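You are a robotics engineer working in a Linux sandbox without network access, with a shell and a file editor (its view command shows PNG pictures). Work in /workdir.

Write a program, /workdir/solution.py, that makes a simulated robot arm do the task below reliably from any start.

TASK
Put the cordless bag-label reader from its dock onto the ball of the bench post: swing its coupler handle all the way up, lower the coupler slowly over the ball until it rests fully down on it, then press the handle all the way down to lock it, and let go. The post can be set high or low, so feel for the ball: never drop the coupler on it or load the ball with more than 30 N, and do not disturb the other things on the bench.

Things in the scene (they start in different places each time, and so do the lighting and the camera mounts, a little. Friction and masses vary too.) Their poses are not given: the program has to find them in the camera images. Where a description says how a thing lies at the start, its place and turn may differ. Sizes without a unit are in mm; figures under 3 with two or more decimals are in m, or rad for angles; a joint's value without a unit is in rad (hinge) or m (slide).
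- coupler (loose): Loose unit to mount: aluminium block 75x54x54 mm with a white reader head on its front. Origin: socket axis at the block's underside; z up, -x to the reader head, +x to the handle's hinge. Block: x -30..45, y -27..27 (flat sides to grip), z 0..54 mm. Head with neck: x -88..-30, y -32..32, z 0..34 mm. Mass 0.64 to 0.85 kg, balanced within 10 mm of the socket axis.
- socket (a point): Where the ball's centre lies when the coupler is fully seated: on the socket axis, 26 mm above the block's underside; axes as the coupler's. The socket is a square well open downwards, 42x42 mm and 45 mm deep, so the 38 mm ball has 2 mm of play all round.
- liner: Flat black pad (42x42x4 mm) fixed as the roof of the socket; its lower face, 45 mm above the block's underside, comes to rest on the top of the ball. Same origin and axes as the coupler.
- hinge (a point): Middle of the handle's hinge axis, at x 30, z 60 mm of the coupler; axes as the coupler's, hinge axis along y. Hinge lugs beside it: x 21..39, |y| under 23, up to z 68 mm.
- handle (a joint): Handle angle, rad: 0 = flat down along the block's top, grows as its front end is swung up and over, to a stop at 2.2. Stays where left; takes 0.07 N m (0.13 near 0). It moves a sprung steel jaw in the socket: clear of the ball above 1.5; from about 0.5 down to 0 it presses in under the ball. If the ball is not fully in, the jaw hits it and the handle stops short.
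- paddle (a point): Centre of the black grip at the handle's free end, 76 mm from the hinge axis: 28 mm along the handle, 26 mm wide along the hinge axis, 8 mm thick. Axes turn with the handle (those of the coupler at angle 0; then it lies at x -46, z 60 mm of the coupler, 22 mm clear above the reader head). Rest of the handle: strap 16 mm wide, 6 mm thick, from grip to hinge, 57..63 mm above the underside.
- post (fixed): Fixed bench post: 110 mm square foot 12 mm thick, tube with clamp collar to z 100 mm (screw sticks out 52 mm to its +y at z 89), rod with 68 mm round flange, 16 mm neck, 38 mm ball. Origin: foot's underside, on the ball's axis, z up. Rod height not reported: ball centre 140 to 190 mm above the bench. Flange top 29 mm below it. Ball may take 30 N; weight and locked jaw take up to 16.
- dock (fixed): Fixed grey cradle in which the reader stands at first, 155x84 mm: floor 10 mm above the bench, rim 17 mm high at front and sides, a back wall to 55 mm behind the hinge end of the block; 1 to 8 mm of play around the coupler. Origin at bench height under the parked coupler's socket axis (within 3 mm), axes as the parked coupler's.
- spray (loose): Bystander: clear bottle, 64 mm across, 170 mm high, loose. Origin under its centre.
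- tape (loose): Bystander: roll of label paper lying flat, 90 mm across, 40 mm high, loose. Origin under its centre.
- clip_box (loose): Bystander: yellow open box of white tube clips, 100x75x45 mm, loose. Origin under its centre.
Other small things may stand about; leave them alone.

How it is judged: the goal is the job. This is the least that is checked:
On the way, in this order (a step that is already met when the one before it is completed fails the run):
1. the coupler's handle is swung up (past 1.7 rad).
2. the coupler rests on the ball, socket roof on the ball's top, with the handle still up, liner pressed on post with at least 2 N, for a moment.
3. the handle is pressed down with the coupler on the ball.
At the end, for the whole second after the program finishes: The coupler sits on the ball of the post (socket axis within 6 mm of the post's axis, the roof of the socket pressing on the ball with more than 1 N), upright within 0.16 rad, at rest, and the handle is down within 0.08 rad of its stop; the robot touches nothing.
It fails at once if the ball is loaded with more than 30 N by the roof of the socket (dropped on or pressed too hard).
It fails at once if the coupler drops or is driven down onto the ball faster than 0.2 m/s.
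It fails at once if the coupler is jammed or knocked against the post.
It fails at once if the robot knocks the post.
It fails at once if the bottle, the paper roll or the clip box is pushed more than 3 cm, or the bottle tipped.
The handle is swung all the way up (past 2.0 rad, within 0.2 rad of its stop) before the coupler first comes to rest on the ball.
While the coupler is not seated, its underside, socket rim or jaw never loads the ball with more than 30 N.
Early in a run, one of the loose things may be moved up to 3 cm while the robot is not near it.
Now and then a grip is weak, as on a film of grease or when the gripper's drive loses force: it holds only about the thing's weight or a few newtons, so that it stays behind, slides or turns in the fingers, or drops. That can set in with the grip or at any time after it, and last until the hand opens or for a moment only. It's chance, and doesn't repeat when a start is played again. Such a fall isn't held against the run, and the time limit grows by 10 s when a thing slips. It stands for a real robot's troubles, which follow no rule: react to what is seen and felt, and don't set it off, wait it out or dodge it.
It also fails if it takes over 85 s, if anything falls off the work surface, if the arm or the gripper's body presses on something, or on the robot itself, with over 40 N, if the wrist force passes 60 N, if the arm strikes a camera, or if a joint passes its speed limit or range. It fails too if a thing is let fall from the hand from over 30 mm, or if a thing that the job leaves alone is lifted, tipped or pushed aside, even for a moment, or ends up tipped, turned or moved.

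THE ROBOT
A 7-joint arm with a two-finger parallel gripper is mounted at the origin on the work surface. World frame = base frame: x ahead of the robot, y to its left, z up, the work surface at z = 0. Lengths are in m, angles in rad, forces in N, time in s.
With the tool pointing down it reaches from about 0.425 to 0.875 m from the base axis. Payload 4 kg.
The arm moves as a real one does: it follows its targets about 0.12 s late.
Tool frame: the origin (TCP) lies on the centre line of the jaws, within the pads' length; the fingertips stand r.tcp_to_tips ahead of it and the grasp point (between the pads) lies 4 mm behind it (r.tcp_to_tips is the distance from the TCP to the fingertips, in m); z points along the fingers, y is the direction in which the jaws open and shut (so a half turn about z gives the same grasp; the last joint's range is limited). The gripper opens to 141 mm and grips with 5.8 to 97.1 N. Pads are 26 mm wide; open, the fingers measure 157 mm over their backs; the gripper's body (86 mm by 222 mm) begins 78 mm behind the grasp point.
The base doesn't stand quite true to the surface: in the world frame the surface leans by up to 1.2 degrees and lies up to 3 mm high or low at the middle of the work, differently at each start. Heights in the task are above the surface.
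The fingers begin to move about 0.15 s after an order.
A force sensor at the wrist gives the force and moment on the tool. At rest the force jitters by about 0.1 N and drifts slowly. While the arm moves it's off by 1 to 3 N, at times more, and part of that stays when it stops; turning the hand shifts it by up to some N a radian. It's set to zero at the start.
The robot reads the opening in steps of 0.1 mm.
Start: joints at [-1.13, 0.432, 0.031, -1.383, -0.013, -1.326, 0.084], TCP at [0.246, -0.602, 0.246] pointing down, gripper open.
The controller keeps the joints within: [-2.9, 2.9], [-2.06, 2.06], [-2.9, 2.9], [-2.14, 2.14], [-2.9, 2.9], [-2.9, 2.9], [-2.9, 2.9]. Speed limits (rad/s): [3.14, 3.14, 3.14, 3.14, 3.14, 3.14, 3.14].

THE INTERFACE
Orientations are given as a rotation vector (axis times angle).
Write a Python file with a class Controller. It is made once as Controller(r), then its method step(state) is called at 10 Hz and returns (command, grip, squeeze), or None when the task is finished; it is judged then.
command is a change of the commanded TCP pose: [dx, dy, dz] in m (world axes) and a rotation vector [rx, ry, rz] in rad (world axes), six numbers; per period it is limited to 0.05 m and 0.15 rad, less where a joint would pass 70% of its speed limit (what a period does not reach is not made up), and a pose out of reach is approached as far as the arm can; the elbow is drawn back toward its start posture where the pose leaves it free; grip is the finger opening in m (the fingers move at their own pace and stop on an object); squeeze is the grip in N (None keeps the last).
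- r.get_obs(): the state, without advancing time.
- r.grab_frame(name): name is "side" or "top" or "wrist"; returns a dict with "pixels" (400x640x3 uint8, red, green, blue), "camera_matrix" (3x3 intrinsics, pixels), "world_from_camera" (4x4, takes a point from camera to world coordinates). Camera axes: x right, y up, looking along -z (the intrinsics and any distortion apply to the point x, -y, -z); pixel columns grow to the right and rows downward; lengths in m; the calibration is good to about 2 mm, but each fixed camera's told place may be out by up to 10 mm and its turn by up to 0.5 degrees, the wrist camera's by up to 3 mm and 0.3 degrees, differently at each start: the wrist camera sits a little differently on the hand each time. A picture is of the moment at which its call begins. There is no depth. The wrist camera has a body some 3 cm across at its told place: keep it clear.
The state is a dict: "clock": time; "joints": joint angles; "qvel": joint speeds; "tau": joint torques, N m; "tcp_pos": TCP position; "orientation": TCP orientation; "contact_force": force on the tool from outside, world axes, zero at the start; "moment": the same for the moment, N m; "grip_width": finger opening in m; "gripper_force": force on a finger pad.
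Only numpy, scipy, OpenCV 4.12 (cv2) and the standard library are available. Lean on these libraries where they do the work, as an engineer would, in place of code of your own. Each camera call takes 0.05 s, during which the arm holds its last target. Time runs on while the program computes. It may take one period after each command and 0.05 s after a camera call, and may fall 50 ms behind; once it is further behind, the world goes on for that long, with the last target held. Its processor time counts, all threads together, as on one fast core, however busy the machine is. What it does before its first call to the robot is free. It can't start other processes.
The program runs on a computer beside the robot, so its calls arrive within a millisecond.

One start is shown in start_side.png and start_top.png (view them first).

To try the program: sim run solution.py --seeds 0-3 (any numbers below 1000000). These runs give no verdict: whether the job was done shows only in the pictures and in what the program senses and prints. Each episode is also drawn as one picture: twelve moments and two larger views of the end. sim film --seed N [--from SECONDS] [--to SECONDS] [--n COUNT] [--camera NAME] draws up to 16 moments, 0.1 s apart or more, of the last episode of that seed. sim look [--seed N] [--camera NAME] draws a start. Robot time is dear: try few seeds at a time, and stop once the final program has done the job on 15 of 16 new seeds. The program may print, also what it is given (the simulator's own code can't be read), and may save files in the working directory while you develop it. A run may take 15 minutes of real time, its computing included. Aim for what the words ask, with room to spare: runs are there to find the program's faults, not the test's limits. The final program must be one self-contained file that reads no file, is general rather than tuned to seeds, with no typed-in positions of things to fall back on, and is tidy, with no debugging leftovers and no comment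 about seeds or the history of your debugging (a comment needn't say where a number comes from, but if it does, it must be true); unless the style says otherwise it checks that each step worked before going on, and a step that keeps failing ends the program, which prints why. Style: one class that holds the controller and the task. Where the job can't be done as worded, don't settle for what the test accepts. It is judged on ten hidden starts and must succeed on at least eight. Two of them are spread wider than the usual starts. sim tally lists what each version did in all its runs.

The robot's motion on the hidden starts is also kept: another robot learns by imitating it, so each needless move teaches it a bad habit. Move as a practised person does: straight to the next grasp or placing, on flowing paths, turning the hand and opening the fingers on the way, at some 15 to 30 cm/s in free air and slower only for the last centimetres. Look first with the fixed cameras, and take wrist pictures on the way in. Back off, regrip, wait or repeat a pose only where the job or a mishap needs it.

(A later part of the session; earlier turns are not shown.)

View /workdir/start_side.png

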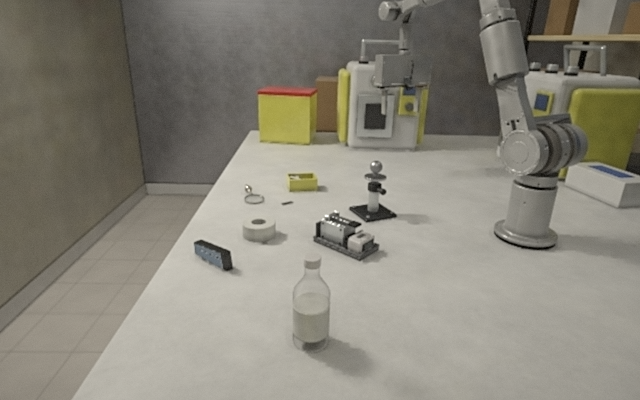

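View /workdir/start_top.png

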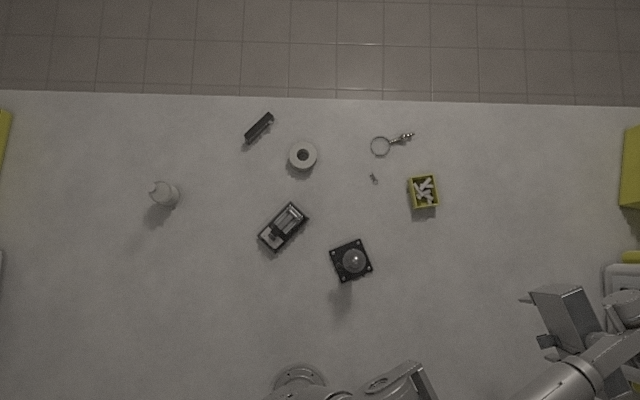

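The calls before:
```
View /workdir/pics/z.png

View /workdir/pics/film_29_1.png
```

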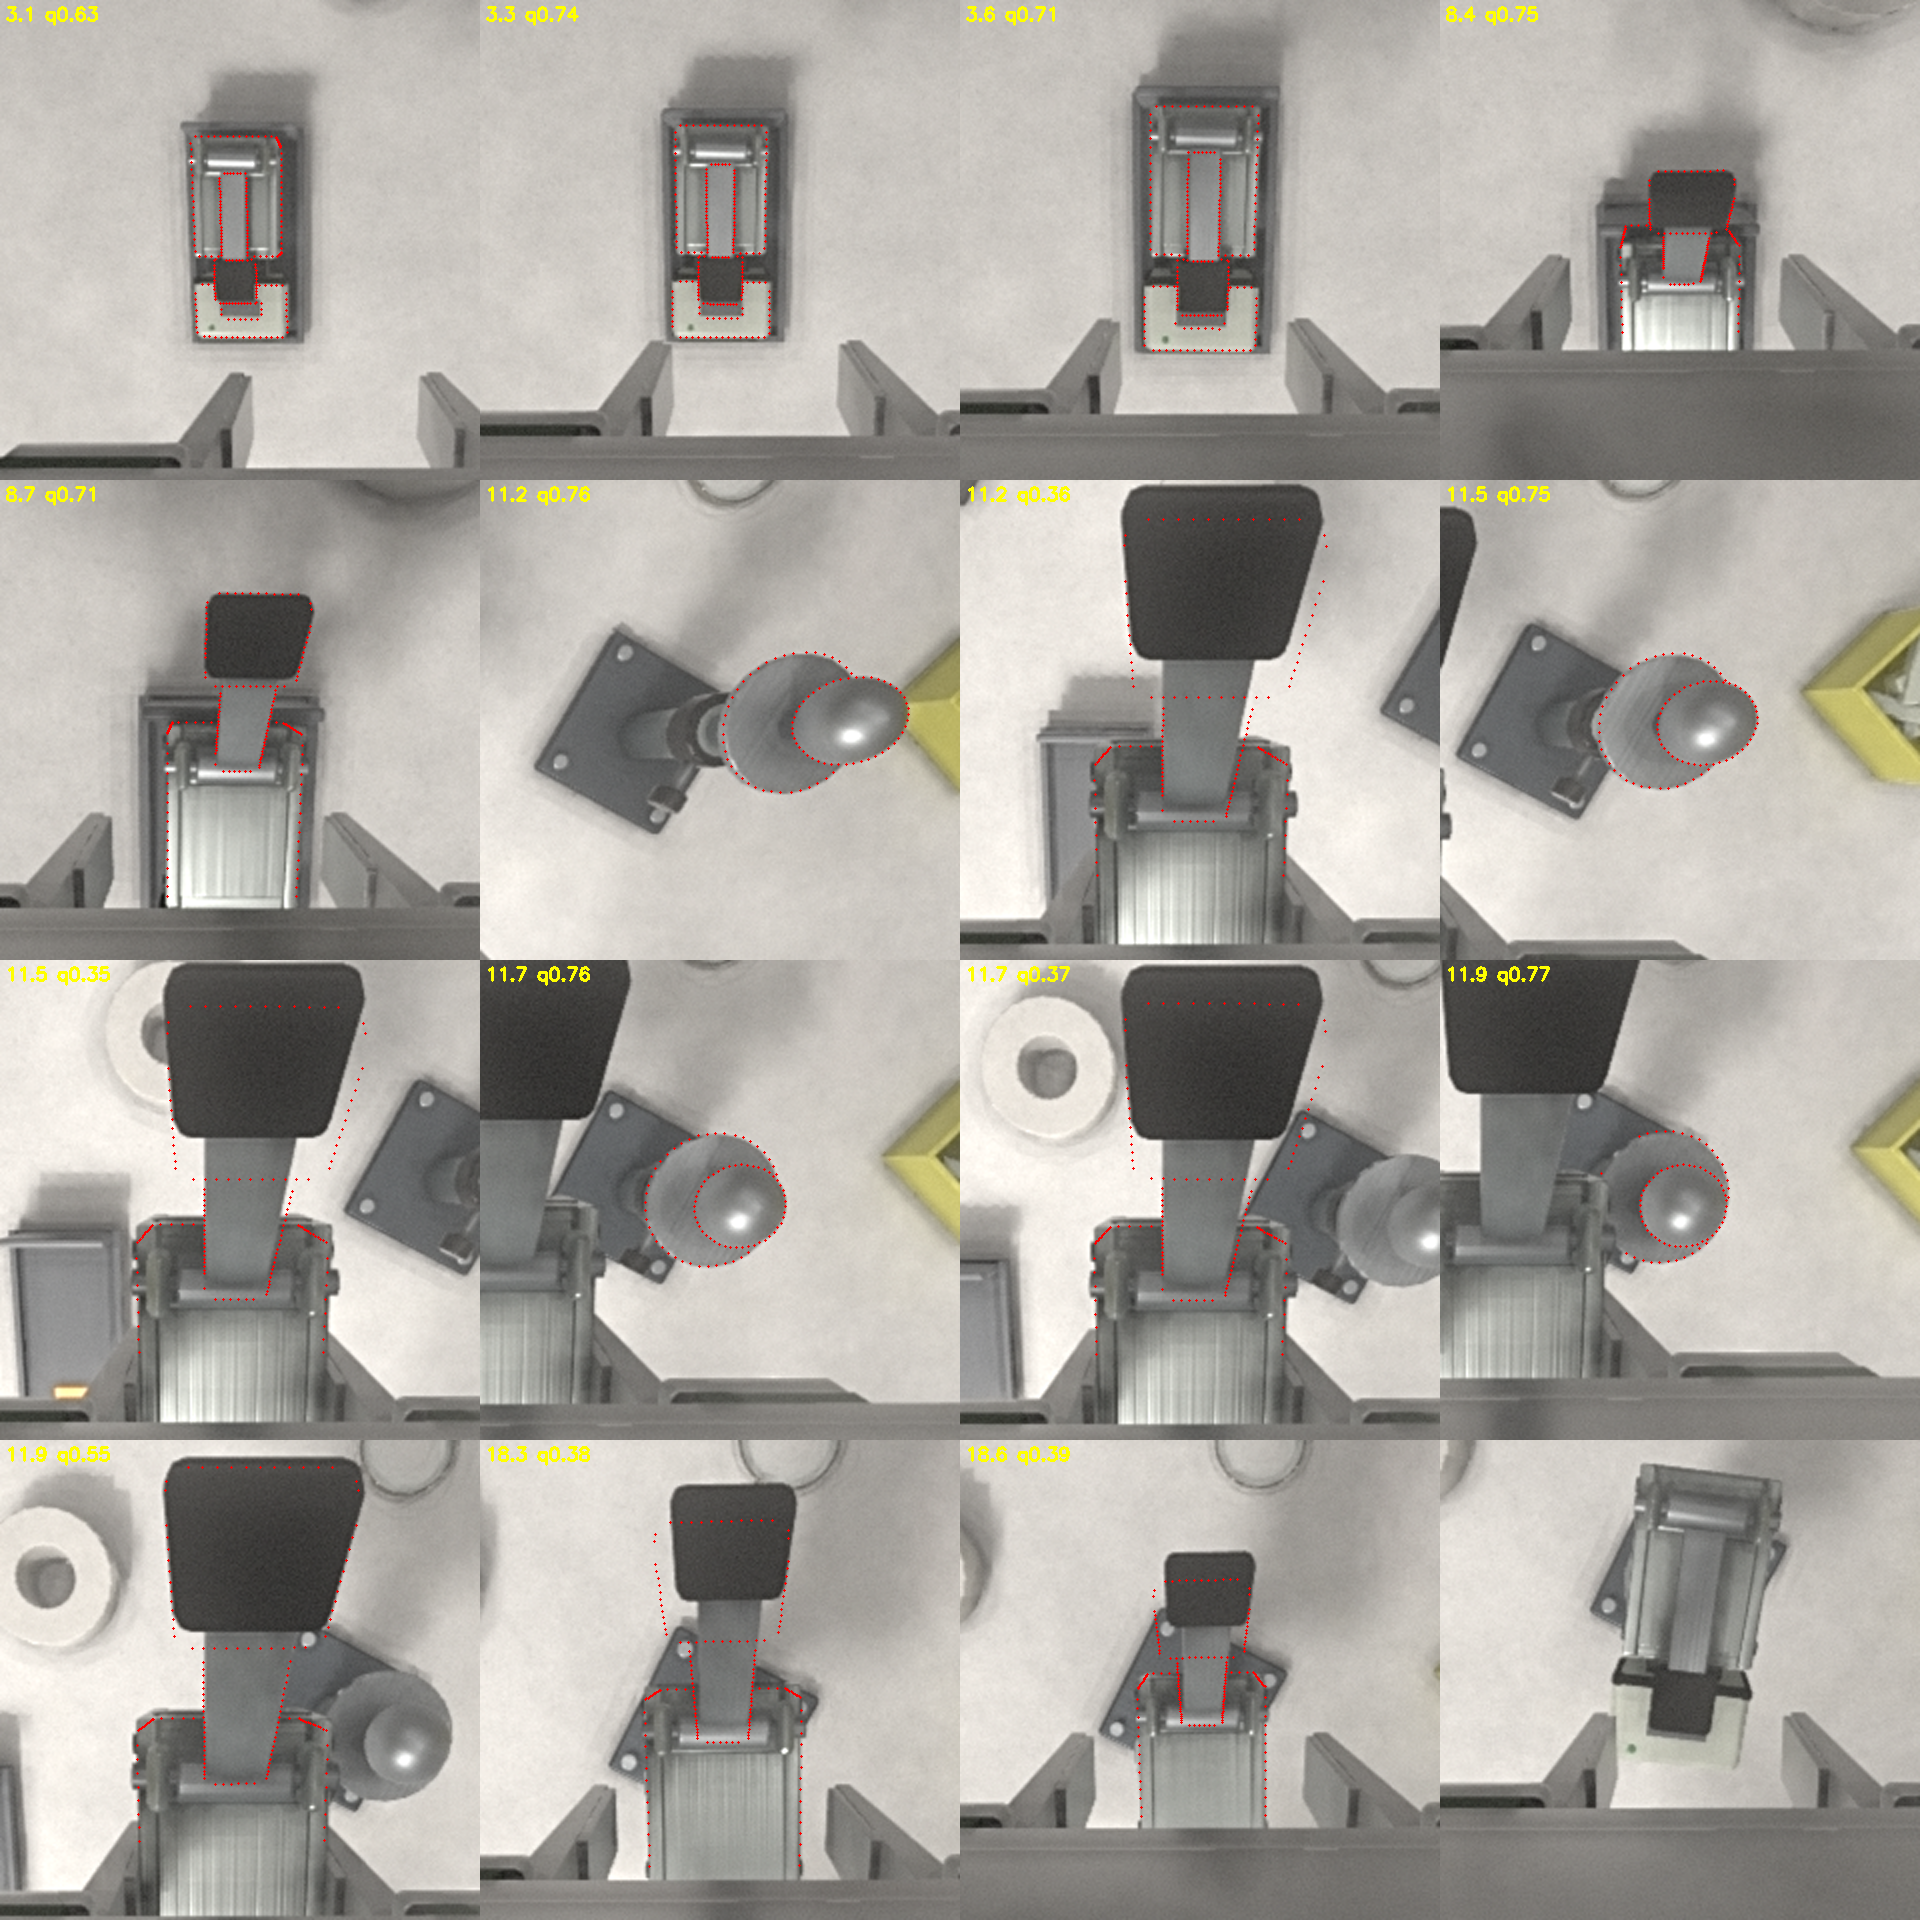

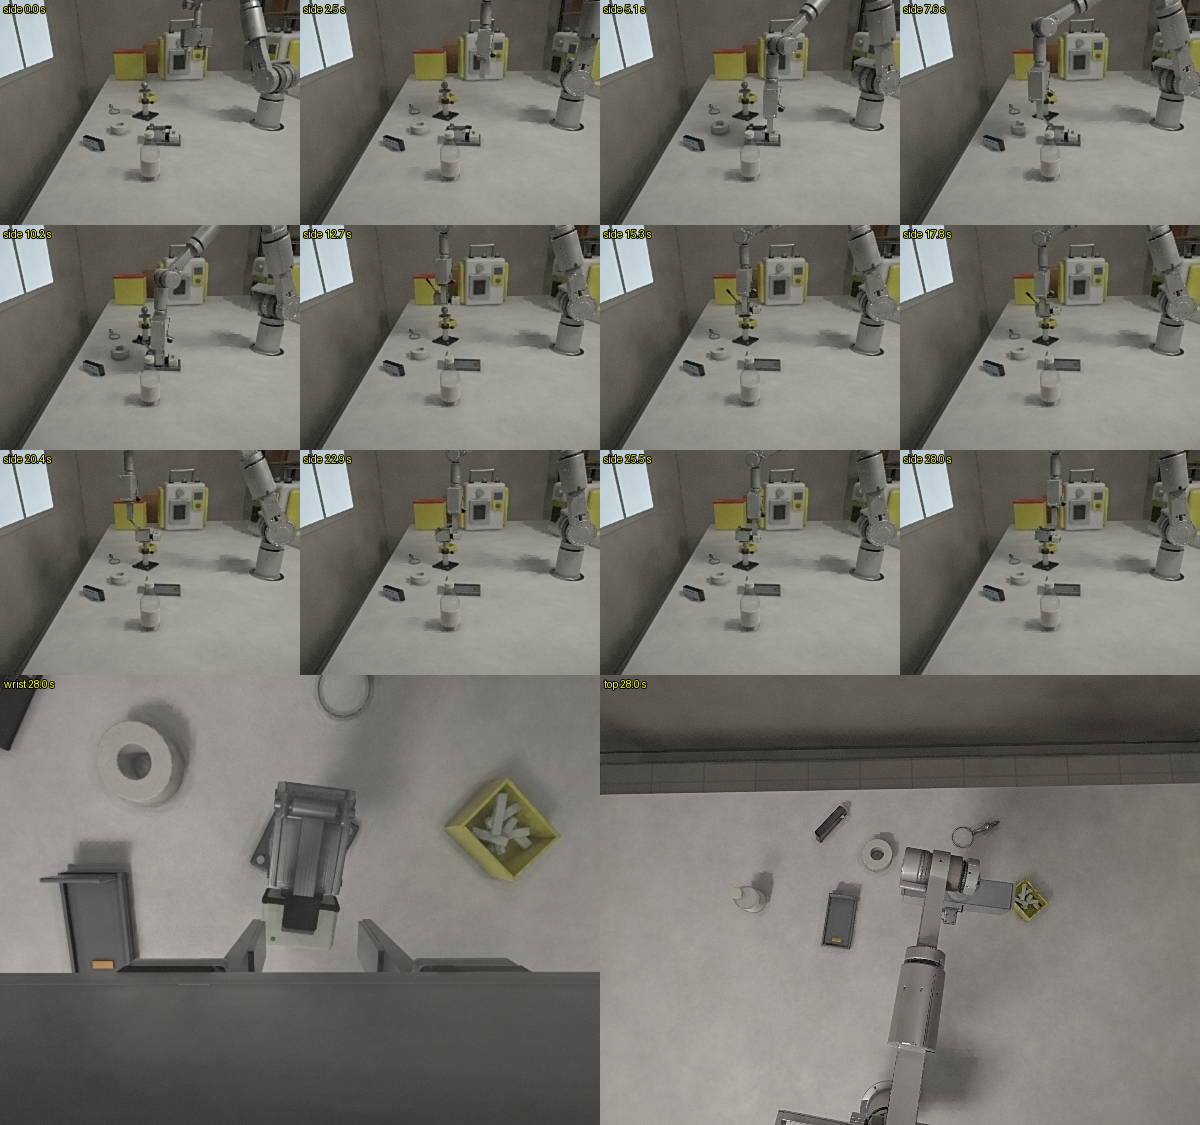

